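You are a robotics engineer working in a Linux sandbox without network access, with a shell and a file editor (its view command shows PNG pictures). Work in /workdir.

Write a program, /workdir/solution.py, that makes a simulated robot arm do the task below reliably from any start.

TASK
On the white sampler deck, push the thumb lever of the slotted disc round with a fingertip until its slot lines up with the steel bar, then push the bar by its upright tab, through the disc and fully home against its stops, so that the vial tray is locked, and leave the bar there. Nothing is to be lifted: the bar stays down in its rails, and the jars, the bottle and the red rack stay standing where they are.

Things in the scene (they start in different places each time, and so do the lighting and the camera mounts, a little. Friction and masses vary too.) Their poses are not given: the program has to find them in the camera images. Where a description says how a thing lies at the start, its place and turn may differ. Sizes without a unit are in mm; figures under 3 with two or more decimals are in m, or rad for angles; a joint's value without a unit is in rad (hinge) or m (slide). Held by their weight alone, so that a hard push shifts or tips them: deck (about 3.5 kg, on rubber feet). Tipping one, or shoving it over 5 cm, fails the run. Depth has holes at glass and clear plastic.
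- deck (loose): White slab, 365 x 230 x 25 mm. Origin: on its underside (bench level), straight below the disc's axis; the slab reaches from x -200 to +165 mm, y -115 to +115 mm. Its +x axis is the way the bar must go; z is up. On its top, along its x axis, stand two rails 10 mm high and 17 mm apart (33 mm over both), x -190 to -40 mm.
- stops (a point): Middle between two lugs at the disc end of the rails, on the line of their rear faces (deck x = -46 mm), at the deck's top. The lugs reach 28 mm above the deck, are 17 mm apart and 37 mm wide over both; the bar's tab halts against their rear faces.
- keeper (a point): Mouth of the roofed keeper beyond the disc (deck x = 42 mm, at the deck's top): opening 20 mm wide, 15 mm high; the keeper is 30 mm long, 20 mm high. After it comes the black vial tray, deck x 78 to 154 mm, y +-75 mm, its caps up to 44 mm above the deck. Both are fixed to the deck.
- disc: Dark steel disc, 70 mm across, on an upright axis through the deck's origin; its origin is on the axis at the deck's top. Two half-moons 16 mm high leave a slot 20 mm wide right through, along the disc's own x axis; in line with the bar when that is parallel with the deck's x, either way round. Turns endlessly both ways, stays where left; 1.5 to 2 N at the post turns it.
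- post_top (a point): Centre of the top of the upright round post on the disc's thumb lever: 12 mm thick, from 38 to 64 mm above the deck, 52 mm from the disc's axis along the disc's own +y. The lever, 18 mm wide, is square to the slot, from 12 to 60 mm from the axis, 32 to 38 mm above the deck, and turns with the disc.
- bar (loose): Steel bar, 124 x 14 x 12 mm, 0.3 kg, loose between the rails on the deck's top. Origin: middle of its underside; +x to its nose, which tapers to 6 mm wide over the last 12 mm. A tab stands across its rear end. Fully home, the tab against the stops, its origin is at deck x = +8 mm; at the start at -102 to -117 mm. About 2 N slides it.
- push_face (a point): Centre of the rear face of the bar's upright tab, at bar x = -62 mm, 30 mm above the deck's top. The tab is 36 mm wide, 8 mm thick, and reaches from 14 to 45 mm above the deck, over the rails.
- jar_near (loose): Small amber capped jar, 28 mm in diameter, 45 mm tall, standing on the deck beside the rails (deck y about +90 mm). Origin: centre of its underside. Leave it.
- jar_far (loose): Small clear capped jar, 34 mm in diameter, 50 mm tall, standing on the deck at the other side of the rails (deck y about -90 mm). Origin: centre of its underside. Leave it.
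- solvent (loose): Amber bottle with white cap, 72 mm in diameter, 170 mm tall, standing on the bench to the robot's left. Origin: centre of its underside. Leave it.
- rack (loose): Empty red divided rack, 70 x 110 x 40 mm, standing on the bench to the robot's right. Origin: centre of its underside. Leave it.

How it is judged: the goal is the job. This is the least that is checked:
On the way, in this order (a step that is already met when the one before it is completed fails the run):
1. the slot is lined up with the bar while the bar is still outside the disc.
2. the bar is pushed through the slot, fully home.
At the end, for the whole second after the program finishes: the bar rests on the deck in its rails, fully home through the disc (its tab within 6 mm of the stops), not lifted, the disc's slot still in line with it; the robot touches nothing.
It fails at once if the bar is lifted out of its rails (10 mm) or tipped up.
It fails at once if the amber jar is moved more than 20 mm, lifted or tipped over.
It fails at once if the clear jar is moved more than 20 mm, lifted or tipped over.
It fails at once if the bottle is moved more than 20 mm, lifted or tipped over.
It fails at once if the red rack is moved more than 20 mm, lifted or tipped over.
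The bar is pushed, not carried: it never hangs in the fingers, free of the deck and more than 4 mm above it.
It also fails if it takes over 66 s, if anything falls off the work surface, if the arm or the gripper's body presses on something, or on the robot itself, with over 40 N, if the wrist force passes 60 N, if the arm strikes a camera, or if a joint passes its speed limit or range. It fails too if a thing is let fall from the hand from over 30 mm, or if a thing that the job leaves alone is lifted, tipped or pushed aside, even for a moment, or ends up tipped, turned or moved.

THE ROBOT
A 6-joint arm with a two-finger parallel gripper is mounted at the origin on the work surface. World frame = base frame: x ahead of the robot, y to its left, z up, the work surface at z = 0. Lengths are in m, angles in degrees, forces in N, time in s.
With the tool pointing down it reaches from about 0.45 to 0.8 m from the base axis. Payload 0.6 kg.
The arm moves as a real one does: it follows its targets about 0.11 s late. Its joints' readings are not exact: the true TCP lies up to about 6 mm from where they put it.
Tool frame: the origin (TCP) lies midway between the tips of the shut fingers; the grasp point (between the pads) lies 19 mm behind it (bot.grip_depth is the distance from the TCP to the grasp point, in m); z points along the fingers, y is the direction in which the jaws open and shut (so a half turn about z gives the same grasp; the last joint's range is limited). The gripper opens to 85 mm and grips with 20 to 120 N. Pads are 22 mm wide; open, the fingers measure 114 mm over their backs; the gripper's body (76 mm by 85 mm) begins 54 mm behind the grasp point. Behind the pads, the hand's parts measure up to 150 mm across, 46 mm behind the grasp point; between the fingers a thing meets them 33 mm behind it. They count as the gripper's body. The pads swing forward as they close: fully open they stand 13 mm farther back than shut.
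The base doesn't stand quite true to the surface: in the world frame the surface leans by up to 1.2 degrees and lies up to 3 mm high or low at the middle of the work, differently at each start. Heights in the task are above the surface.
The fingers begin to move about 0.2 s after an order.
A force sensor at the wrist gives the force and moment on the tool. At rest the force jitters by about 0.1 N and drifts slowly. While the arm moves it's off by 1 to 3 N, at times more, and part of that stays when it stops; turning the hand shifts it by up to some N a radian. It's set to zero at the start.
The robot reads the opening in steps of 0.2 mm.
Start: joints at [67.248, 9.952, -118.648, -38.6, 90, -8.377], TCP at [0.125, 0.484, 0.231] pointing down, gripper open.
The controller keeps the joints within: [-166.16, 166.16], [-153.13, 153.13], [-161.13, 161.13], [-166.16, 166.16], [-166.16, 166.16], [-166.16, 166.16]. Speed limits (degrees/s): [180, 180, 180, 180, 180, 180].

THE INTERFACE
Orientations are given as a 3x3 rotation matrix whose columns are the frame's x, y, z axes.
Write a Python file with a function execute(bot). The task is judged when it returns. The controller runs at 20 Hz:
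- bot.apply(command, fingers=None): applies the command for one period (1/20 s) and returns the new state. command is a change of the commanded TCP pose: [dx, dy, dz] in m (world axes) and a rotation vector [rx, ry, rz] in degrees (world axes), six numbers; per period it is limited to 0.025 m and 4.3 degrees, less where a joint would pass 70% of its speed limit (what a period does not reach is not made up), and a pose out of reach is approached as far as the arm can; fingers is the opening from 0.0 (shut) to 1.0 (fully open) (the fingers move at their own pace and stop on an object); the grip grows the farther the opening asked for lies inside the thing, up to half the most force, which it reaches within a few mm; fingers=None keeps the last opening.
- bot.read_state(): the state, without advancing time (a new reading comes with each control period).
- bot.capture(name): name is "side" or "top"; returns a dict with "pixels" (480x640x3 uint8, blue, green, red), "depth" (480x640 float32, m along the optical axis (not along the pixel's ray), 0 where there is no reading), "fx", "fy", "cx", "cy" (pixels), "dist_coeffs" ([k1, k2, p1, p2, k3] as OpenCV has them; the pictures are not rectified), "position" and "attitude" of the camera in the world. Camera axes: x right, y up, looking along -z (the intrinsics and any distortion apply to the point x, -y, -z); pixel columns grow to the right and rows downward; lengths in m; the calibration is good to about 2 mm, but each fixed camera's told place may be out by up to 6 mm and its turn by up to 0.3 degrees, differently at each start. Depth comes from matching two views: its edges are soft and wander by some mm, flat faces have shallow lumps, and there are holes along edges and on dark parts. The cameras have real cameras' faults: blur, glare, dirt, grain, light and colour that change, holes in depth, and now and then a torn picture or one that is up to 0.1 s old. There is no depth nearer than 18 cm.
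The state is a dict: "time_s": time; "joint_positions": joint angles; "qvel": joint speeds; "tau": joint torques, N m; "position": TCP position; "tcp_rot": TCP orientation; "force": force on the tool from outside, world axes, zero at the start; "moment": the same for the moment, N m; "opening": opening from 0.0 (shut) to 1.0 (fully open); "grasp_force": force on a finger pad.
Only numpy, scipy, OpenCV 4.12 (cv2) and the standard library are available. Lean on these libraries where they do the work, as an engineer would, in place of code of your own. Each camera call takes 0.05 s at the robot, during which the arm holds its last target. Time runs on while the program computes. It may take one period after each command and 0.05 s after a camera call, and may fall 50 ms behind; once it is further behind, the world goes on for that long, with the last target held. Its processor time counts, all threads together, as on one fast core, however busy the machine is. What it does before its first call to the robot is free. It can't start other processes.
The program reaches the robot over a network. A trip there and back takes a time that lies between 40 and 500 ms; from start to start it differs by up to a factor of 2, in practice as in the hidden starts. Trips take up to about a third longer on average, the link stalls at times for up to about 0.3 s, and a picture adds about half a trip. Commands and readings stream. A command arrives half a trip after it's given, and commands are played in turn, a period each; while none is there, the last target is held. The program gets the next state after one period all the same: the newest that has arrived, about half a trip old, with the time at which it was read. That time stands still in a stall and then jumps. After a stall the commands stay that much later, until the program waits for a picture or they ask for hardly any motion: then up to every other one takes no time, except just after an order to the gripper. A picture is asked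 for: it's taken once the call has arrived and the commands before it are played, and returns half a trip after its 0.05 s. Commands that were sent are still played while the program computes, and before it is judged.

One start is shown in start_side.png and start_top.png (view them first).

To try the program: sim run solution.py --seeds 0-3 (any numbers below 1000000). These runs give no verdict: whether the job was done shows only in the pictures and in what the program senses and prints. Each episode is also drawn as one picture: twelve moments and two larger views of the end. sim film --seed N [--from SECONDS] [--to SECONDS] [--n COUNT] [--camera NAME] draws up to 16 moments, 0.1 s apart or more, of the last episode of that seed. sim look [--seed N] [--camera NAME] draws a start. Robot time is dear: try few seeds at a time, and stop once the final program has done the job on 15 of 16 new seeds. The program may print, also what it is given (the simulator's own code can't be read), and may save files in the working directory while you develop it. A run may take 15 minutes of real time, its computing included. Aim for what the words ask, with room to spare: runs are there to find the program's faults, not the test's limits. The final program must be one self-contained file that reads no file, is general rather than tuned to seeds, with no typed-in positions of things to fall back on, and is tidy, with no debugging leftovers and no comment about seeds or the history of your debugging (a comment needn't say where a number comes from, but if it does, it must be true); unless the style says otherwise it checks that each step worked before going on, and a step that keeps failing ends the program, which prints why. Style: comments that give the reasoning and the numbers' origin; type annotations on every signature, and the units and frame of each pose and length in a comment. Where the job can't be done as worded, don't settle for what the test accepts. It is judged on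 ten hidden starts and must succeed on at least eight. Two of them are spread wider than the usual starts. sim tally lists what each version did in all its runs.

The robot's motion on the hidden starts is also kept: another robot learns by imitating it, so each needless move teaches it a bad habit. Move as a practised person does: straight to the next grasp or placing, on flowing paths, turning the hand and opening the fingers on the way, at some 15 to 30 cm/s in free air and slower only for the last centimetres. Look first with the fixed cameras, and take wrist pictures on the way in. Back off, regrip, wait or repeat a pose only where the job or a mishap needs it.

View /workdir/start_side.png

View /workdir/start_top.png

```bash
cd /workdir; ls -la; sim --help; sim run --help; nproc; python3 -c "import matplotlib; print(matplotlib.__version__)"
```

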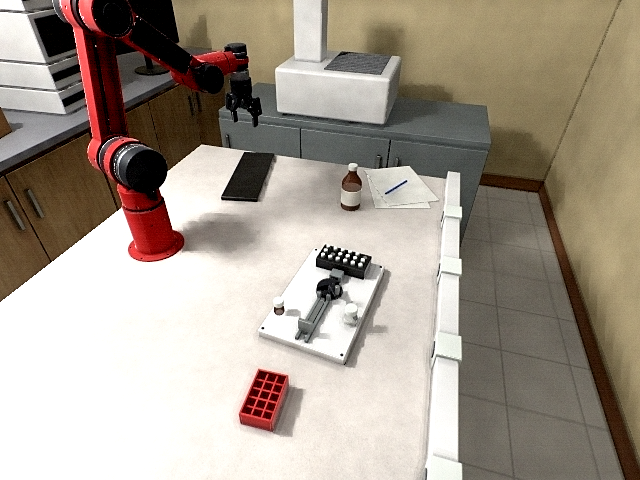

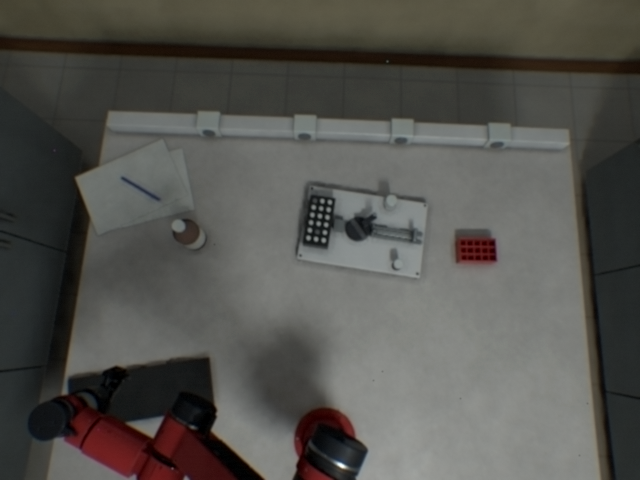

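```text
total 752
drwxr-xr-x  3 agent agent   4096 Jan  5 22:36 .
drwxr-xr-x 23 root  root    4096 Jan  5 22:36 ..
drwxr-xr-x  2 agent agent   4096 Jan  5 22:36 pics
-rw-r--r--  1 agent agent 468490 Jan  1  1970 start_side.png
-rw-r--r--  1 agent agent 285773 Jan  1  1970 start_top.png
usage: sim [-h] {run,look,film,tally} ...

positional arguments:
  {run,look,film,tally}

options:
  -h, --help            show this help message and exit
usage: sim run [-h] [--seeds SEEDS] [--film] program

positional arguments:
  program

options:
  -h, --help     show this help message and exit
  --seeds SEEDS
  --film
4
Traceback (most recent call last):
  File "<string>", line 1, in <module>
    import matplotlib; print(matplotlib.__version__)
    ^^^^^^^^^^^^^^^^^
ModuleNotFoundError: No module named 'matplotlib'
```

```bash
cd /workdir; mkdir -p data; cat > grab.py <<'E'
import pickle,time,os
def execute(bot):
    out={'state':bot.read_state(),'top':[],'side':[]}
    for i in range(4):
        for c in('top','side'):
            out[c].append(bot.capture(c))
    print(bot.read_state(), bot.grip_depth, [a for a in dir(bot) if a[0]!='_'])
    for c in('top','side'):print({k:v for k,v in out[c][0].items() if k not in('pixels','depth')})
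    f='data/g%d.pkl'%time.time_ns()
    pickle.dump(out,open(f,'wb'));print(f)
E
time sim run grab.py --seeds 0-7; ls data pics; sim look --help; sim film --help
```

```text
seed 0: ran (4.09 s)
  peaks (forces smoothed over 0.04 s; joint_speed as a share of its limit): {'wrist_N': 0.42, 'joint_speed': 0.0}
  printed:
    {'time_s': 2.6667, 'joint_positions': array([  67.24919016,   10.29428389, -119.18313832,  -38.29649926,
             90.0017604 ,   -8.37652284]), 'qvel': array([ 0.01217504,  0.00355432, -0.04185108,  0.00732281,  0.00393361,
           -0.0059113 ]), 'tau': array([ -0.06123682, -22.43328212,  15.8965587 ,  -4.75467166,
            -0.02827789,  -0.06438599]), 'position': array([0.12243101, 0.4791595 , 0.22325203]), 'tcp_rot': array([[ 0.24904573,  0.9684587 , -0.00799854],
           [ 0.96827711, -0.2491559 , -0.01899414],
           [-0.02038792, -0.00301439, -0.9997876 ]]), 'force': array([ 0.06202255, -0.00115097, -0.4060906 ]), 'moment': array([-0.00281478, -0.00498594, -0.00673336]), 'grasp_force': 0.0, 'opening': 0.9987470725995315} 0.0187 ['PlanningError', 'apply', 'capture', 'grip_depth', 'read_state']
    {'fx': 436.02666666666664, 'fy': 436.02666666666664, 'cx': 319.5, 'cy': 239.5, 'dist_coeffs': array([-0.05,  0.06,  0.  ,  0.  ,  0.  ]), 'position': array([ 0.27759956, -0.00312514,  1.2862845 ]), 'attitude': array([[-0.02306035,  0.97475598, -0.22207883],
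           [-0.99964483, -0.02545031, -0.0079057 ],
           [-0.0133581 ,  0.22181764,  0.97499666]])}
    {'fx': 399.1, 'fy': 399.1, 'cx': 322.9, 'cy': 250.5, 'dist_coeffs': array([0.0277, 0.    , 0.    , 0.    , 0.    ]), 'position': array([ 0.76714078, -0.88189823,  0.7557335 ]), 'attitude': array([[ 0.97045988, -0.15041898,  0.18863126],
           [ 0.24105435,  0.57205107, -0.78399641],
           [ 0.01002122,  0.80630745,  0.59141176]])}
    data/g1799188743719409318.pkl
seed 1: ran (3.13 s)
  peaks (forces smoothed over 0.04 s; joint_speed as a share of its limit): {'wrist_N': 0.03, 'joint_speed': 0.0}
  printed:
    {'time_s': 1.7333, 'joint_positions': array([  67.25672716,    9.95250484, -118.64829026,  -38.30736663,
             90.00402518,   -8.37677402]), 'qvel': array([ 0.01009804, -0.00298561, -0.01504946, -0.05383451,  0.00308379,
            0.02245955]), 'tau': array([ -0.34031179, -24.1294031 ,  17.61423245,  -4.61526442,
             0.06201569,   0.04670064]), 'position': array([0.1240268 , 0.4831565 , 0.23022467]), 'tcp_rot': array([[ 2.48990324e-01,  9.68503814e-01, -2.04468726e-03],
           [ 9.68492769e-01, -2.48997398e-01, -4.69591336e-03],
           [-5.05713181e-03, -8.11027837e-04, -9.99986884e-01]]), 'force': array([0.12751186, 0.15982397, 0.08405344]), 'moment': array([-0.00408502,  0.00047449, -0.00123917]), 'grasp_force': 0.0, 'opening': 0.9987470725995315} 0.0187 ['PlanningError', 'apply', 'capture', 'grip_depth', 'read_state']
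    {'fx': 436.02666666666664, 'fy': 436.02666666666664, 'cx': 319.5, 'cy': 239.5, 'dist_coeffs': array([-0.05,  0.06,  0.  ,  0.  ,  0.  ]), 'position': array([0.28130214, 0.02319949, 1.3091498 ]), 'attitude': array([[-3.75349666e-02,  9.76288097e-01, -2.13196338e-01],
           [-9.99262405e-01, -3.84010507e-02,  7.87643553e-05],
           [-8.11006670e-03,  2.13042042e-01,  9.77009373e-01]])}
    {'fx': 399.1, 'fy': 399.1, 'cx': 322.9, 'cy': 250.5, 'dist_coeffs': array([0.0277, 0.    , 0.    , 0.    , 0.    ]), 'position': array([ 0.77930372, -0.85824897,  0.77457929]), 'attitude': array([[ 0.9747526 , -0.10341635,  0.19789498],
           [ 0.21979159,  0.60061022, -0.76873859],
           [-0.03935761,  0.79282559,  0.60817642]])}
    data/g1799188743396970627.pkl
seed 2: ran (3.71 s)
  peaks (forces smoothed over 0.04 s; joint_speed as a share of its limit): {'wrist_N': 0.43, 'joint_speed': 0.0}
  printed:
    {'time_s': 2.3333, 'joint_positions': array([  67.24709983,   10.29544537, -119.18176724,  -38.29477289,
             90.0013236 ,   -8.37679416]), 'qvel': array([ 0.01115783, -0.0369703 , -0.03554304, -0.00698801, -0.02831536,
           -0.03130564]), 'tau': array([-4.23948492e-03, -2.23802178e+01,  1.57636941e+01, -4.77720980e+00,
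            5.85672771e-02, -8.25019002e-02]), 'position': array([0.12245071, 0.47915573, 0.22324614]), 'tcp_rot': array([[ 0.24907625,  0.96845082, -0.00800243],
           [ 0.96826868, -0.24918658, -0.0190212 ],
           [-0.0204152 , -0.00301078, -0.99978705]]), 'force': array([-0.07433382, -0.23252617,  0.05184784]), 'moment': array([ 0.00325584,  0.00012903, -0.00558083]), 'grasp_force': 0.0, 'opening': 0.9987470725995315} 0.0187 ['PlanningError', 'apply', 'capture', 'grip_depth', 'read_state']
    {'fx': 436.02666666666664, 'fy': 436.02666666666664, 'cx': 319.5, 'cy': 239.5, 'dist_coeffs': array([-0.05,  0.06,  0.  ,  0.  ,  0.  ]), 'position': array([0.26647138, 0.02055343, 1.30863138]), 'attitude': array([[-0.08904633,  0.96935572, -0.22895468],
           [-0.99596209, -0.08929025,  0.00931517],
           [-0.01141371,  0.22885966,  0.97339251]])}
    {'fx': 399.1, 'fy': 399.1, 'cx': 322.9, 'cy': 250.5, 'dist_coeffs': array([0.0277, 0.    , 0.    , 0.    , 0.    ]), 'position': array([ 0.75993468, -0.86617418,  0.7872498 ]), 'attitude': array([[ 0.97184136, -0.16058757,  0.17244131],
           [ 0.23490526,  0.60266917, -0.7626332 ],
           [ 0.01854436,  0.78166585,  0.62342169]])}
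    data/g1799188743126875073.pkl
seed 3: ran (3.73 s)
  peaks (forces smoothed over 0.04 s; joint_speed as a share of its limit): {'wrist_N': 0.43, 'joint_speed': 0.0}
  printed:
    {'time_s': 2.3083, 'joint_positions': array([  67.23787354,   10.29521264, -119.18218156,  -38.29480073,
             89.99790031,   -8.37669782]), 'qvel': array([ 0.01306867,  0.03144639, -0.00412705,  0.03338247, -0.06774333,
           -0.02759134]), 'tau': array([  0.49744801, -22.38757152,  15.77961556,  -4.83321742,
             0.11316182,  -0.04858588]), 'position': array([0.12253966, 0.4791282 , 0.22324515]), 'tcp_rot': array([[ 0.2492337 ,  0.96841073, -0.00795144],
           [ 0.96822793, -0.24934304, -0.0190455 ],
           [-0.02042651, -0.00295203, -0.999787  ]]), 'force': array([-0.16545978, -0.31250857, -0.77451078]), 'moment': array([-0.01291314,  0.0047745 , -0.01602401]), 'grasp_force': 0.0, 'opening': 0.9987470725995315} 0.0187 ['PlanningError', 'apply', 'capture', 'grip_depth', 'read_state']
    {'fx': 436.02666666666664, 'fy': 436.02666666666664, 'cx': 319.5, 'cy': 239.5, 'dist_coeffs': array([-0.05,  0.06,  0.  ,  0.  ,  0.  ]), 'position': array([0.2581609 , 0.01439815, 1.30317047]), 'attitude': array([[ 0.08530821,  0.97238626, -0.21722678],
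           [-0.99634697,  0.08410948, -0.01477566],
           [ 0.00390319,  0.21769373,  0.97600933]])}
    {'fx': 399.1, 'fy': 399.1, 'cx': 322.9, 'cy': 250.5, 'dist_coeffs': array([0.0277, 0.    , 0.    , 0.    , 0.    ]), 'position': array([ 0.73130028, -0.85396037,  0.76031353]), 'attitude': array([[ 0.97059901, -0.16660507,  0.17372483],
           [ 0.23912997,  0.58506518, -0.77492941],
           [ 0.02746681,  0.79368853,  0.60770395]])}
    data/g1799188743356912109.pkl
seed 4: ran (3.43 s)
  peaks (forces smoothed over 0.04 s; joint_speed as a share of its limit): {'wrist_N': 0.02, 'joint_speed': 0.0}
  printed:
    {'time_s': 2.0667, 'joint_positions': array([  67.2543406 ,   10.2913674 , -118.64800995,  -38.30943114,
             90.00245636,   -8.37664674]), 'qvel': array([ 0.00979832, -0.04877304,  0.02859222,  0.02833905, -0.03688705,
            0.04456081]), 'tau': array([-3.21583432e-01, -2.21454449e+01,  1.74682167e+01, -4.56490487e+00,
            2.54046012e-02, -1.81743202e-02]), 'position': array([0.12391308, 0.48281561, 0.22731639]), 'tcp_rot': array([[ 0.24901472,  0.9684902 , -0.00429043],
           [ 0.96843867, -0.24904631, -0.01012281],
           [-0.01087235, -0.00163429, -0.99993956]]), 'force': array([ 0.17577717,  0.18453436, -0.04501278]), 'moment': array([0.00479339, 0.00451975, 0.00259614]), 'grasp_force': 0.0, 'opening': 0.9987470725995315} 0.0187 ['PlanningError', 'apply', 'capture', 'grip_depth', 'read_state']
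    {'fx': 436.02666666666664, 'fy': 436.02666666666664, 'cx': 319.5, 'cy': 239.5, 'dist_coeffs': array([-0.05,  0.06,  0.  ,  0.  ,  0.  ]), 'position': array([0.27611957, 0.01329126, 1.31439177]), 'attitude': array([[ 0.07785437,  0.97277708, -0.2182738 ],
           [-0.9969425 ,  0.07742618, -0.01052768],
           [ 0.00665902,  0.21842606,  0.97583078]])}
    {'fx': 399.1, 'fy': 399.1, 'cx': 322.9, 'cy': 250.5, 'dist_coeffs': array([0.0277, 0.    , 0.    , 0.    , 0.    ]), 'position': array([ 0.7914237 , -0.88343857,  0.79540033]), 'attitude': array([[ 0.96013112, -0.16055618,  0.22884479],
           [ 0.27934012,  0.582744  , -0.76313729],
           [-0.01083152,  0.7966374 ,  0.60436043]])}
    data/g1799188749041199640.pkl
seed 5: ran (3.33 s)
  peaks (forces smoothed over 0.04 s; joint_speed as a share of its limit): {'wrist_N': 0.06, 'joint_speed': 0.0}
  printed:
    {'time_s': 1.975, 'joint_positions': array([  67.24927973,    9.95383703, -119.1768699 ,  -38.30389279,
             90.00199135,   -8.37677932]), 'qvel': array([ 4.18748909e-02, -8.11056245e-05,  5.91723632e-04,  4.15127690e-05,
           -5.91213392e-02, -3.19975373e-02]), 'tau': array([ -0.12420154, -24.77727182,  15.55097979,  -4.63407236,
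             0.04124709,   0.02544948]), 'position': array([0.12261258, 0.47959687, 0.22623353]), 'tcp_rot': array([[ 0.2490813 ,  0.96846632, -0.00561251],
           [ 0.9683774 , -0.24913548, -0.01329397],
           [-0.01427303, -0.00212375, -0.99989588]]), 'force': array([ 0.03866619, -0.10833724,  0.03325494]), 'moment': array([-0.00790245, -0.00530577,  0.01392683]), 'grasp_force': 0.0, 'opening': 0.9987470725995315} 0.0187 ['PlanningError', 'apply', 'capture', 'grip_depth', 'read_state']
    {'fx': 436.02666666666664, 'fy': 436.02666666666664, 'cx': 319.5, 'cy': 239.5, 'dist_coeffs': array([-0.05,  0.06,  0.  ,  0.  ,  0.  ]), 'position': array([0.27008144, 0.01134659, 1.29509497]), 'attitude': array([[-0.0949108 ,  0.97118163, -0.21862796],
           [-0.99528313, -0.09700595,  0.00115592],
           [-0.0200856 ,  0.21770643,  0.9758076 ]])}
    {'fx': 399.1, 'fy': 399.1, 'cx': 322.9, 'cy': 250.5, 'dist_coeffs': array([0.0277, 0.    , 0.    , 0.    , 0.    ]), 'position': array([ 0.74975974, -0.87572508,  0.7667715 ]), 'attitude': array([[ 0.97602163, -0.11480663,  0.18493573],
           [ 0.21706409,  0.57687131, -0.78746598],
           [-0.0162778 ,  0.80872673,  0.58795927]])}
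    data/g1799188749594473627.pkl
seed 6: ran (3.79 s)
  peaks (forces smoothed over 0.04 s; joint_speed as a share of its limit): {'wrist_N': 0.43, 'joint_speed': 0.0}
  printed:
    {'time_s': 2.4083, 'joint_positions': array([  67.25608407,   10.28986531, -119.18690388,  -38.2934518 ,
             90.00347795,   -8.37674296]), 'qvel': array([ 0.02280538,  0.04928577, -0.02889716, -0.0538231 , -0.03006987,
           -0.02963292]), 'tau': array([-5.03091367e-01, -2.20001464e+01,  1.60553253e+01, -4.75764952e+00,
           -5.40655559e-03, -7.09091772e-02]), 'position': array([0.12235346, 0.47914477, 0.22325092]), 'tcp_rot': array([[ 0.24892521,  0.96848934, -0.00804005],
           [ 0.96830732, -0.24903634, -0.01902204],
           [-0.02042491, -0.00305017, -0.99978674]]), 'force': array([-0.41864112, -0.16124963,  0.01415253]), 'moment': array([-0.0128315 ,  0.00528163, -0.00584098]), 'grasp_force': 0.0, 'opening': 0.9987470725995315} 0.0187 ['PlanningError', 'apply', 'capture', 'grip_depth', 'read_state']
    {'fx': 436.02666666666664, 'fy': 436.02666666666664, 'cx': 319.5, 'cy': 239.5, 'dist_coeffs': array([-0.05,  0.06,  0.  ,  0.  ,  0.  ]), 'position': array([0.31531648, 0.00308509, 1.30395822]), 'attitude': array([[ 0.02344652,  0.98070285, -0.19409322],
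           [-0.99972177,  0.02350098, -0.00202235],
           [ 0.00257806,  0.19408663,  0.980981  ]])}
    {'fx': 399.1, 'fy': 399.1, 'cx': 322.9, 'cy': 250.5, 'dist_coeffs': array([0.0277, 0.    , 0.    , 0.    , 0.    ]), 'position': array([ 0.77807923, -0.87556275,  0.77243084]), 'attitude': array([[ 0.96283835, -0.1689083 ,  0.21074227],
           [ 0.26979237,  0.56562671, -0.77928076],
           [ 0.01242553,  0.80717806,  0.59017725]])}
    data/g1799188749535320491.pkl
seed 7: ran (4.03 s)
  peaks (forces smoothed over 0.04 s; joint_speed as a share of its limit): {'wrist_N': 0.03, 'joint_speed': 0.0}
  printed:
    {'time_s': 2.6333, 'joint_positions': array([  67.24395508,   10.30036389, -118.64859064,  -38.30891597,
             90.00042801,   -8.37675031]), 'qvel': array([-0.00308821, -0.01407196,  0.03574381, -0.00146477,  0.01984656,
           -0.06298971]), 'tau': array([ 1.80656453e-01, -2.26574123e+01,  1.73278118e+01, -4.60844930e+00,
           -1.78537776e-02,  7.97257183e-02]), 'position': array([0.12400183, 0.48277481, 0.22723274]), 'tcp_rot': array([[ 0.24918773,  0.96844553, -0.00432775],
           [ 0.96839214, -0.24922002, -0.01029814],
           [-0.01105175, -0.00162479, -0.99993761]]), 'force': array([-0.05389099,  0.02885005, -0.15735741]), 'moment': array([-0.00126779, -0.0076811 , -0.0110522 ]), 'grasp_force': 0.0, 'opening': 0.9987470725995315} 0.0187 ['PlanningError', 'apply', 'capture', 'grip_depth', 'read_state']
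    {'fx': 436.02666666666664, 'fy': 436.02666666666664, 'cx': 319.5, 'cy': 239.5, 'dist_coeffs': array([-0.05,  0.06,  0.  ,  0.  ,  0.  ]), 'position': array([ 0.24437752, -0.00857874,  1.28714081]), 'attitude': array([[ 0.09792244,  0.96501076, -0.24323945],
           [-0.99516369,  0.09304068, -0.0315064 ],
           [-0.00777285,  0.24514826,  0.96945444]])}
    {'fx': 399.1, 'fy': 399.1, 'cx': 322.9, 'cy': 250.5, 'dist_coeffs': array([0.0277, 0.    , 0.    , 0.    , 0.    ]), 'position': array([ 0.74115226, -0.89032641,  0.77218313]), 'attitude': array([[ 0.97604435, -0.12155691,  0.18044764],
           [ 0.21728518,  0.58714416, -0.7797749 ],
           [-0.01116175,  0.80030348,  0.59949125]])}
    data/g1799188750064162599.pkl
8 run
data:
g1799188743126875073.pkl
g1799188743356912109.pkl
g1799188743396970627.pkl
g1799188743719409318.pkl
g1799188749041199640.pkl
g1799188749535320491.pkl
g1799188749594473627.pkl
g1799188750064162599.pkl

pics:
usage: sim look [-h] [--seed SEED] [--camera CAMERA]

options:
  -h, --help       show this help message and exit
  --seed SEED
  --camera CAMERA
usage: sim film [-h] [--seed SEED] [--from START] [--to STOP] [--n N]
                [--camera CAMERA]

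options:
  -h, --help       show this help message and exit
  --seed SEED
  --from START
  --to STOP
  --n N
  --camera CAMERA

real	0m12.621s
user	0m0.021s
sys	0m0.000s
```

```bash
cd /workdir/data; i=0; for f in g1799188743719409318 g1799188743396970627 g1799188743126875073 g1799188743356912109 g1799188749041199640 g1799188749594473627 g1799188749535320491 g1799188750064162599; do mv $f.pkl s$i.pkl; i=$((i+1)); done; ls; cd ..
cat > v1.py <<'E'
import pickle,cv2,numpy as np
for cam,(x0,y0,w,h) in (('top',(240,150,220,160)),('side',(210,220,220,160))):
  rows=[]
  for s in range(8):
    d=pickle.load(open(f'data/s{s}.pkl','rb'))[cam][0]
    im=d['pixels'][y0:y0+h,x0:x0+w]
    v,u=np.mgrid[:480,:640]
    K=np.array([[d['fx'],0,d['cx']],[0,d['fy'],d['cy']],[0,0,1]])
    n=cv2.undistortPoints(np.c_[u.ravel(),v.ravel()].astype(float)[:,None],K,d['dist_coeffs'])[:,0]
    P=(np.c_[n[:,0],-n[:,1],-np.ones(len(n))]*d['depth'].reshape(-1,1))@d['attitude'].T+d['position']
    z=P[:,2].reshape(480,640)
    c=cv2.applyColorMap(np.clip((z+.01)/.11*255,0,255).astype(np.uint8),cv2.COLORMAP_TURBO);c[d['depth']==0]=0
    rows.append(np.hstack([cv2.resize(im,None,fx=2.2,fy=2.2,interpolation=cv2.INTER_CUBIC),cv2.resize(c[y0:y0+h,x0:x0+w],None,fx=2.2,fy=2.2,interpolation=cv2.INTER_NEAREST)]))
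  cv2.imwrite(f'pics/{cam}.png',np.vstack([np.hstack(rows[i:i+2]) for i in range(0,8,2)]))
E
python3 v1.py
```

View /workdir/pics/top.png

View /workdir/pics/side.png

```text
s0.pkl
s1.pkl
s2.pkl
s3.pkl
s4.pkl
s5.pkl
s6.pkl
s7.pkl
```

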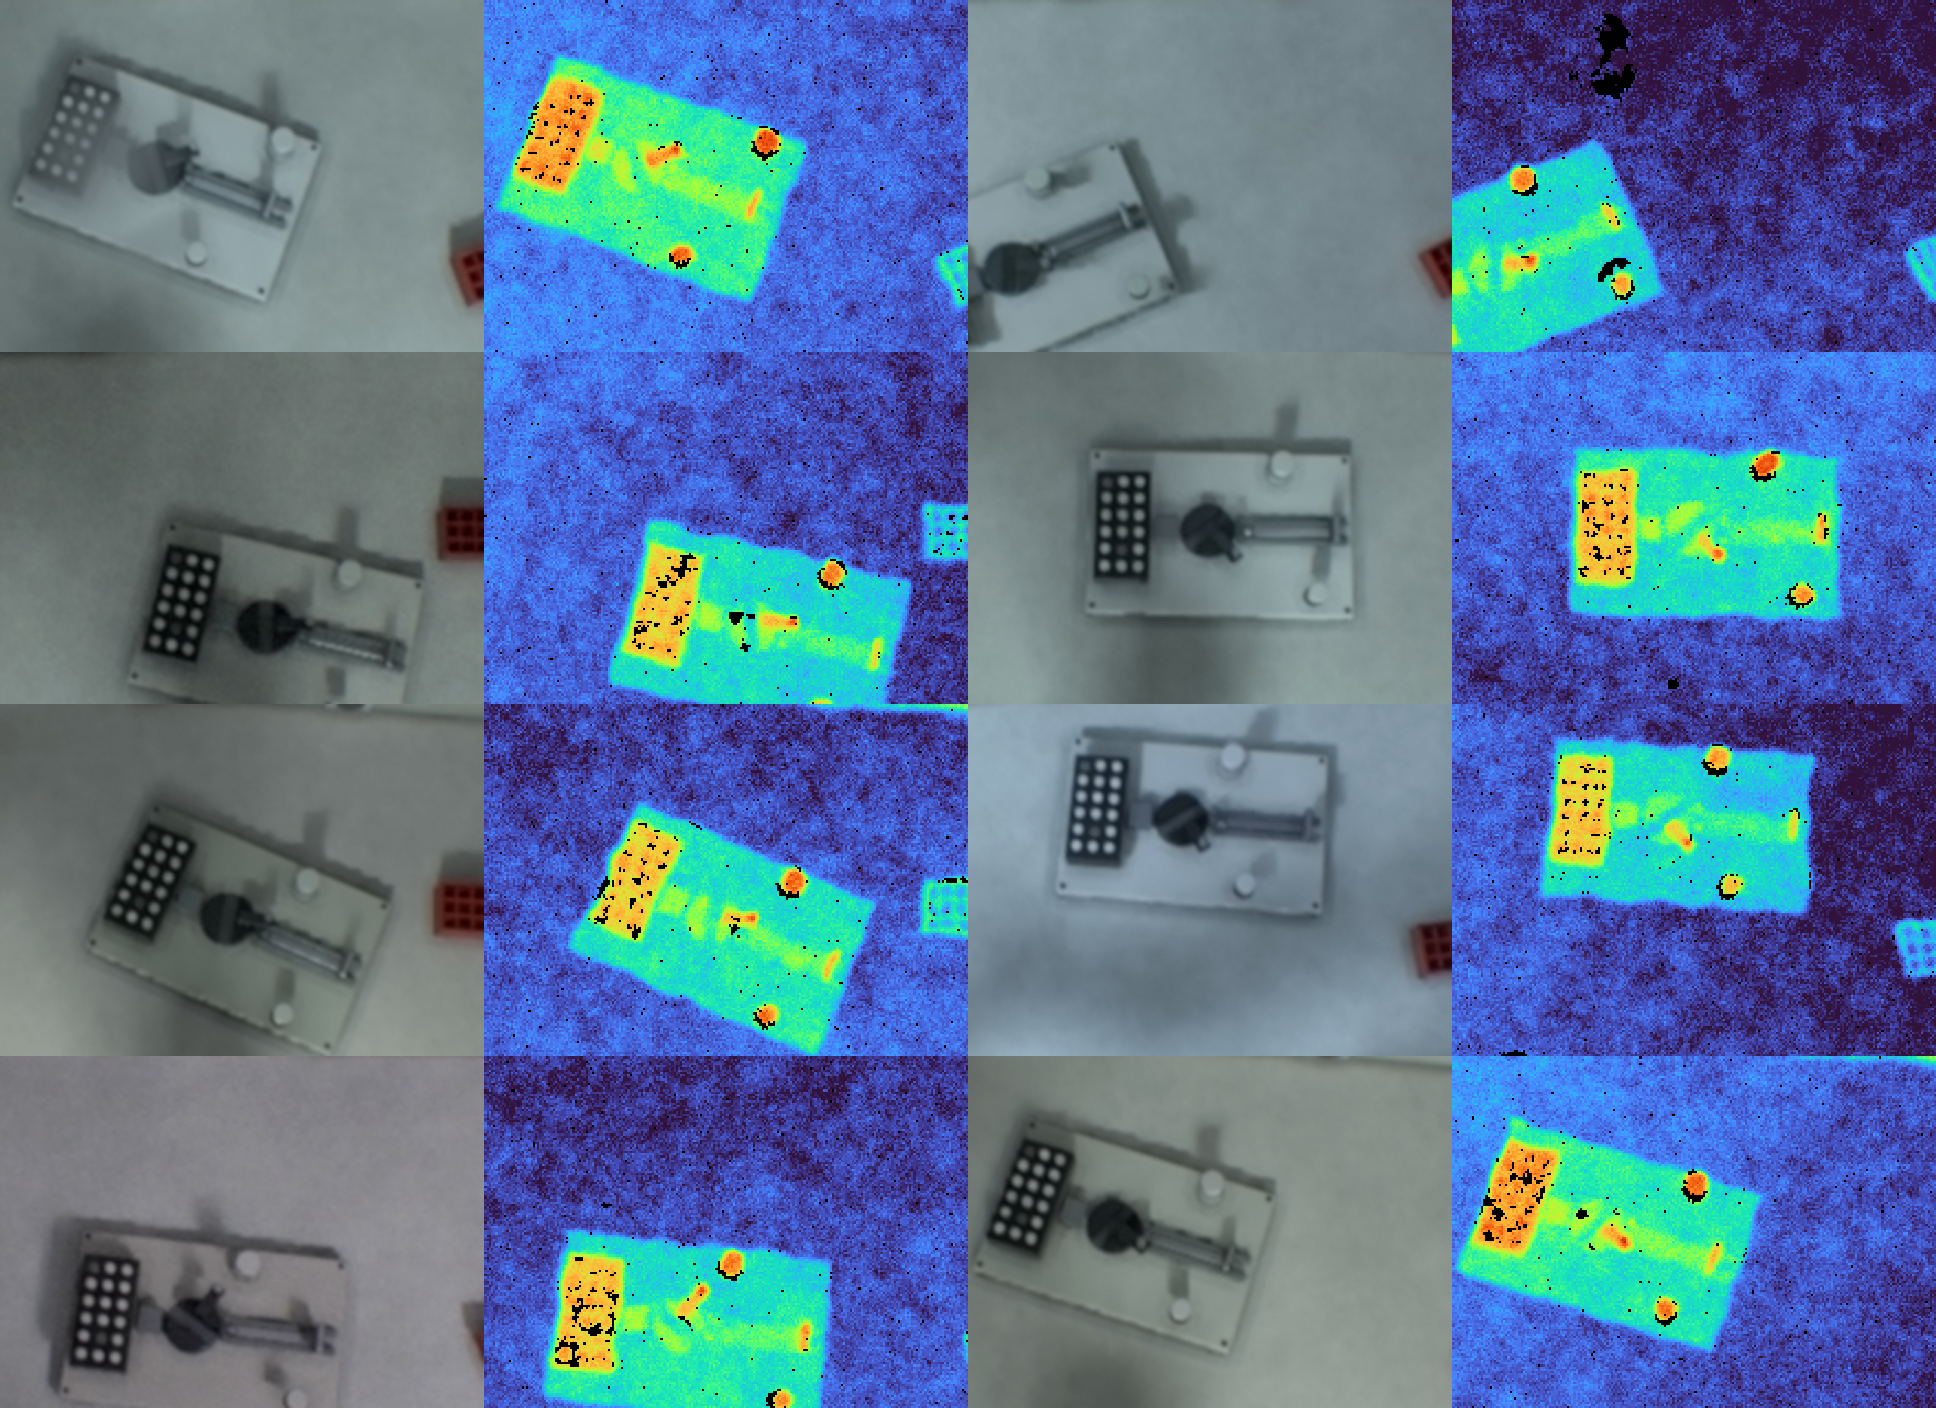

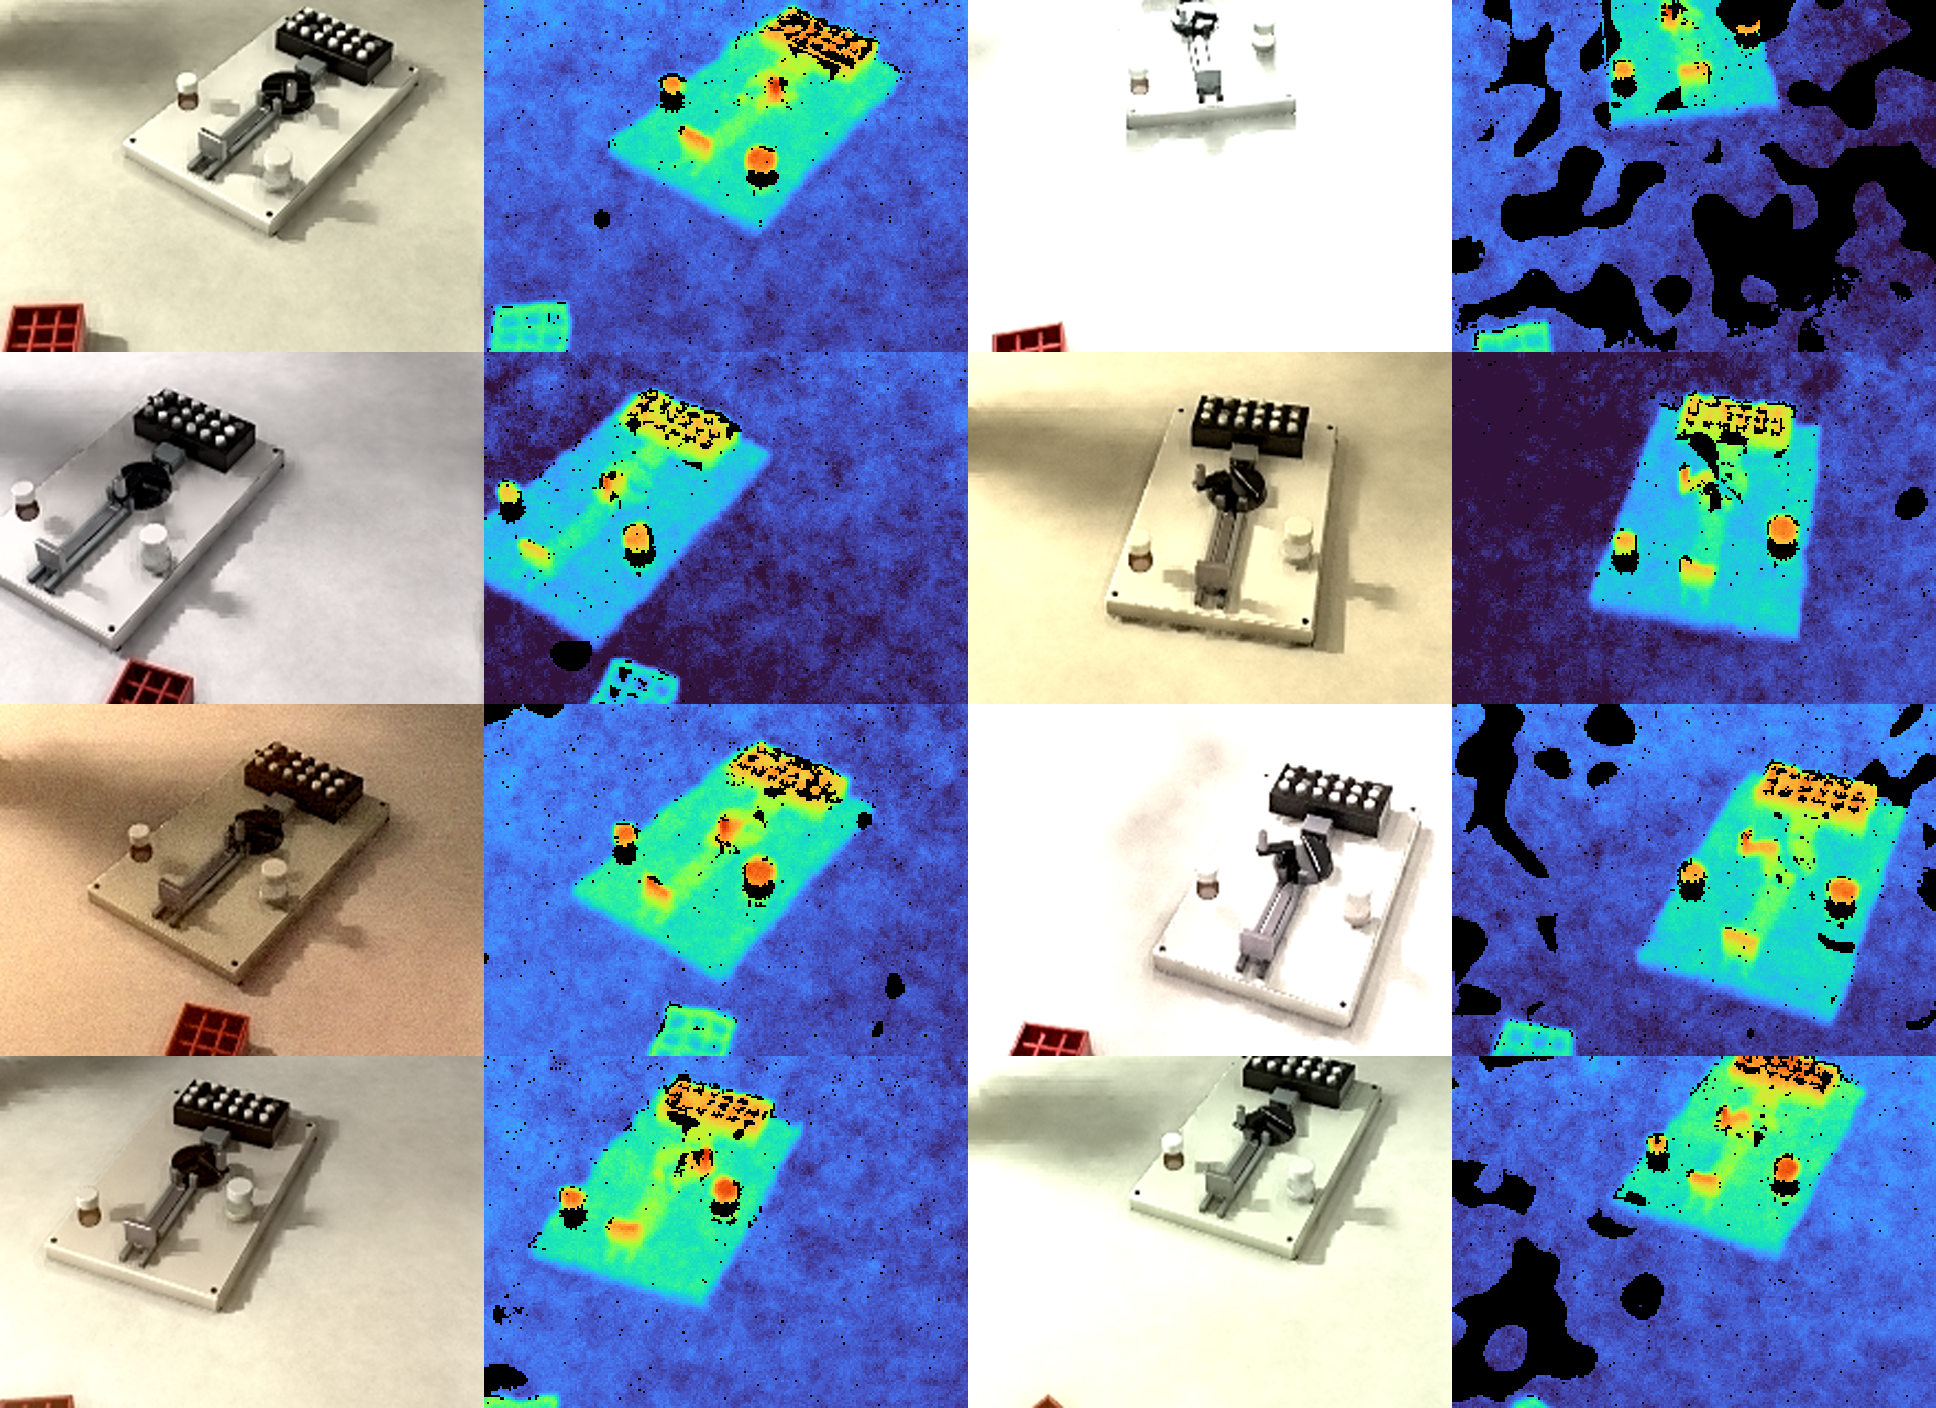

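```bash
cd /workdir; cat > p0.py <<'E'
import cv2,numpy as np
from scipy import ndimage
def cloud(d):
    v,u=np.mgrid[:480,:640]
    K=np.array([[d['fx'],0,d['cx']],[0,d['fy'],d['cy']],[0,0,1]])
    n=cv2.undistortPoints(np.c_[u.ravel(),v.ravel()].astype(float)[:,None],K,d['dist_coeffs'])[:,0]
    P=(np.c_[n[:,0],-n[:,1],-np.ones(len(n))]*d['depth'].reshape(-1,1))@d['attitude'].T+d['position']
    return P[d['depth'].ravel()>0]
def proj(d,P):
    c=(P-d['position'])@d['attitude']*[1,-1,-1]
    n=c[...,:2]/c[...,2:];r=(n**2).sum(-1,keepdims=True);k=d['dist_coeffs']
    return n*(1+k[0]*r+k[1]*r*r)*[d['fx'],d['fy']]+[d['cx'],d['cy']]
def rough(d):
    P=cloud(d);P=P[(P[:,0]>.25)&(P[:,0]<.95)&(abs(P[:,1])<.5)&(P[:,2]>-.04)&(P[:,2]<.2)]
    A=np.c_[P[:,:2],np.ones(len(P))];c=np.zeros(3)
    for t in(.02,.012,.008,.006):
        m=abs(P[:,2]-A@c)<t;c=np.linalg.lstsq(A[m],P[m,2],rcond=None)[0]
    h=P[:,2]-A@c
    Q=P[h>.015];ij=((Q[:,:2]-[.25,-.5])/.005).astype(int)
    g=np.zeros((141,201),bool);g[ij[:,0],ij[:,1]]=1
    g=ndimage.binary_opening(ndimage.binary_closing(g),iterations=2)
    l,n=ndimage.label(g);a=np.bincount(l.ravel())[1:];k=np.argmin(abs(a-365*230/25))+1
    m=l[ij[:,0],ij[:,1]]==k;Q=Q[m];hh=h[h>.015][m]-.025
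    (x,y),(w,hg),an=cv2.minAreaRect(Q[:,:2].astype(np.float32))
    an=np.radians(an+(90 if w<hg else 0));e=np.array([np.cos(an),np.sin(an)])
    if ((Q[hh>.025,:2]-[x,y])@e).mean()<0:e=-e
    o=np.array([x,y])+.0175*e
    z=np.array([-c[0],-c[1],1]);z/=np.linalg.norm(z);ex=np.r_[e,c[:2]@e];ex/=np.linalg.norm(ex)
    R=np.c_[ex,np.cross(z,ex),z];o=np.r_[o,c@np.r_[o,1]+.025]
    L=(Q-o)@R;r=np.hypot(L[:,0],L[:,1]);m=(r>.03)&(r<.065)&(L[:,2]>.036)
    post=np.arctan2(L[m,1].mean(),L[m,0].mean())
    m=(L[:,0]<-.1)&(abs(L[:,1])<.025)&(L[:,2]>.028)
    return o,R,post,np.median(L[m,0]),c,np.median(L[abs(L[:,2])<.008,2])
E
cat > v2.py <<'E'
from p0 import *
import pickle
rows=[]
for s in range(8):
    D=pickle.load(open(f'data/s{s}.pkl','rb'))
    for cam in('top','side'):
      for d in D[cam][:3]:
        o,R,p,t,c,dz=rough(d);print(s,cam,(o*1e3).round(1),np.degrees([np.arctan2(R[1,0],R[0,0]),p%(2*np.pi),c[0],c[1]]).round(2),round(t*1e3,1),round(dz*1e3,1))
    d=D['top'][0];o,R,*_=rough(d)
    y,x=np.mgrid[130:-130:-.5,-215:180:.5]*1e-3
    uv=proj(d,np.dstack([x,y,0*x])@R.T+o).astype(np.float32)
    im=cv2.remap(d['pixels'],uv,None,cv2.INTER_CUBIC)
    rows.append(cv2.normalize(im,None,0,255,cv2.NORM_MINMAX))
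cv2.imwrite('pics/a.png',np.vstack([np.hstack(rows[i:i+2]) for i in (0,2,5)]))
E
python3 v2.py
```

View /workdir/pics/a.png

```text
0 top [604.5  33.8  31.7] [ 6.791e+01  2.179e+02 -5.000e-02  7.400e-01] -158.6 0.9
0 top [605.   35.2  31.7] [ 6.7770e+01  2.1889e+02 -4.0000e-02  7.5000e-01] -162.3 0.6
0 top [605.   34.4  31.7] [ 6.7520e+01  2.1793e+02 -1.0000e-02  7.3000e-01] -161.3 1.0
0 side [597.2  31.3  28.8] [ 68.64 220.21  -0.28   0.81] -162.9 -0.2
0 side [596.7  35.3  28.6] [ 68.02 220.29  -0.29   0.77] -164.2 0.6
0 side [596.9  33.6  28.8] [ 67.7  220.16  -0.31   0.83] -162.6 -0.3
1 top [475.5 208.1  23.9] [110.9  154.41  -1.03   0.28] -169.2 0.2
1 top [475.6 207.2  23.9] [110.48 150.77  -1.06   0.27] -166.9 0.5
1 top [471.8 206.   23.8] [110.58 159.3   -1.02   0.24] -167.2 0.5
1 side [476.5 191.   24.8] [ 1.1026e+02  1.6011e+02 -1.0800e+00 -7.0000e-02] -168.2 0.2
1 side [477.3 192.5  24.3] [ 1.1064e+02  1.5845e+02 -1.0700e+00 -1.0000e-01] -169.1 0.8
1 side [467.3 221.1  24.6] [ 1.1036e+02  3.0570e+01 -1.0800e+00 -1.0000e-01] -200.2 0.6
2 top [ 452.1 -101.7   24. ] [ 70.94 193.2    0.36   0.81] -167.1 0.2
2 top [ 453.7 -102.9   24.1] [ 71.5  188.63   0.34   0.83] -167.8 0.1
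2 top [ 453.3 -103.3   23.9] [ 71.41 188.62   0.36   0.83] -164.5 0.4
2 side [447.5 -95.4  19.3] [ 71.12 196.99   0.45   0.94] -168.3 0.6
2 side [447.7 -93.7  19.3] [ 71.49 193.26   0.45   0.92] -169.8 0.9
2 side [446.7 -96.2  19.3] [ 71.47 196.92   0.44   0.94] -169.0 0.8
3 top [580.1 -53.3  27.1] [ 93.86 122.28   1.16   0.13] -167.8 -0.7
3 top [578.  -54.9  26.9] [ 94.04 124.78   1.15   0.15] -168.1 0.1
3 top [577.3 -53.6  26.9] [ 94.85 125.47   1.17   0.15] -169.0 -0.0
3 side [577.1 -49.3  19.4] [9.336e+01 1.283e+02 1.180e+00 2.000e-02] -168.5 0.4
3 side [577.1 -46.1  19.3] [9.3770e+01 1.3118e+02 1.1800e+00 1.0000e-02] -173.0 0.2
3 side [577.1 -43.6  19.5] [9.3520e+01 1.3382e+02 1.1700e+00 4.0000e-02] -175.2 0.2
4 top [549.  -45.8  26.1] [ 71.23 189.61  -0.79  -0.2 ] -169.2 0.4
4 top [546.4 -47.1  26.3] [ 70.12 189.1   -0.76  -0.22] -167.9 -0.1
4 top [547.1 -45.9  26.2] [ 70.75 192.26  -0.74  -0.21] -169.7 0.2
4 side [543.9 -43.4  27.9] [ 71.14 196.69  -0.88  -0.  ] -172.7 0.8
4 side [545.6 -44.5  27.9] [ 7.1120e+01  1.9361e+02 -9.1000e-01 -3.0000e-02] -172.0 0.6
4 side [543.7 -43.8  27.9] [ 7.1610e+01  1.9419e+02 -8.8000e-01 -2.0000e-02] -172.8 0.5
5 top [665.7 -55.   22.1] [ 8.046e+01  1.203e+02 -3.000e-02  1.010e+00] -169.0 0.7
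5 top [666.2 -54.8  22.1] [ 8.0020e+01  1.2395e+02 -1.0000e-02  9.9000e-01] -169.5 0.6
5 top [664.5 -55.4  22.1] [ 7.9710e+01  1.2194e+02 -4.0000e-02  9.9000e-01] -169.0 0.2
5 side [660.9 -51.4  26.3] [8.0390e+01 1.2841e+02 2.0000e-02 1.1500e+00] -172.4 -0.1
5 side [664.8 -51.1  26.3] [8.0130e+01 1.2409e+02 5.0000e-02 1.1100e+00] -173.4 0.2
5 side [661.  -49.8  26.4] [8.0670e+01 1.3043e+02 3.0000e-02 1.1600e+00] -176.4 0.2
6 top [472.4 -17.2  25.5] [ 8.4820e+01  2.3551e+02 -8.2000e-01 -6.0000e-02] -166.5 0.7
6 top [473.2 -17.   25.4] [ 8.4240e+01  2.3311e+02 -8.5000e-01 -2.0000e-02] -168.0 0.5
6 top [471.6 -17.5  25.3] [ 8.4840e+01  2.3409e+02 -8.0000e-01 -5.0000e-02] -165.9 0.8
6 side [472.2 -14.4  28.7] [ 8.4710e+01  2.4278e+02 -5.9000e-01  1.5000e-01] -166.6 0.7
6 side [472.5 -10.7  28.8] [ 8.4600e+01  2.3994e+02 -6.0000e-01  1.8000e-01] -172.2 0.2
6 side [476.2  -9.7  28.8] [ 8.3010e+01  2.3421e+02 -5.8000e-01  1.9000e-01] -172.1 0.3
7 top [595.2  77.9  29.6] [ 78.23 153.77   0.75   0.88] -162.6 -0.0
7 top [596.8  77.3  29.6] [ 77.77 150.56   0.75   0.9 ] -161.5 0.3
7 top [594.9  76.9  29.7] [ 78.77 150.07   0.75   0.91] -160.3 0.2
7 side [588.8  78.9  30.6] [ 78.61 153.64   0.5    0.96] -165.5 0.7
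7 side [589.4  76.5  30.7] [ 79.3  154.09   0.46   0.97] -159.5 0.4
7 side [588.8  76.5  30.5] [ 78.16 153.19   0.48   0.96] -161.7 0.5
```

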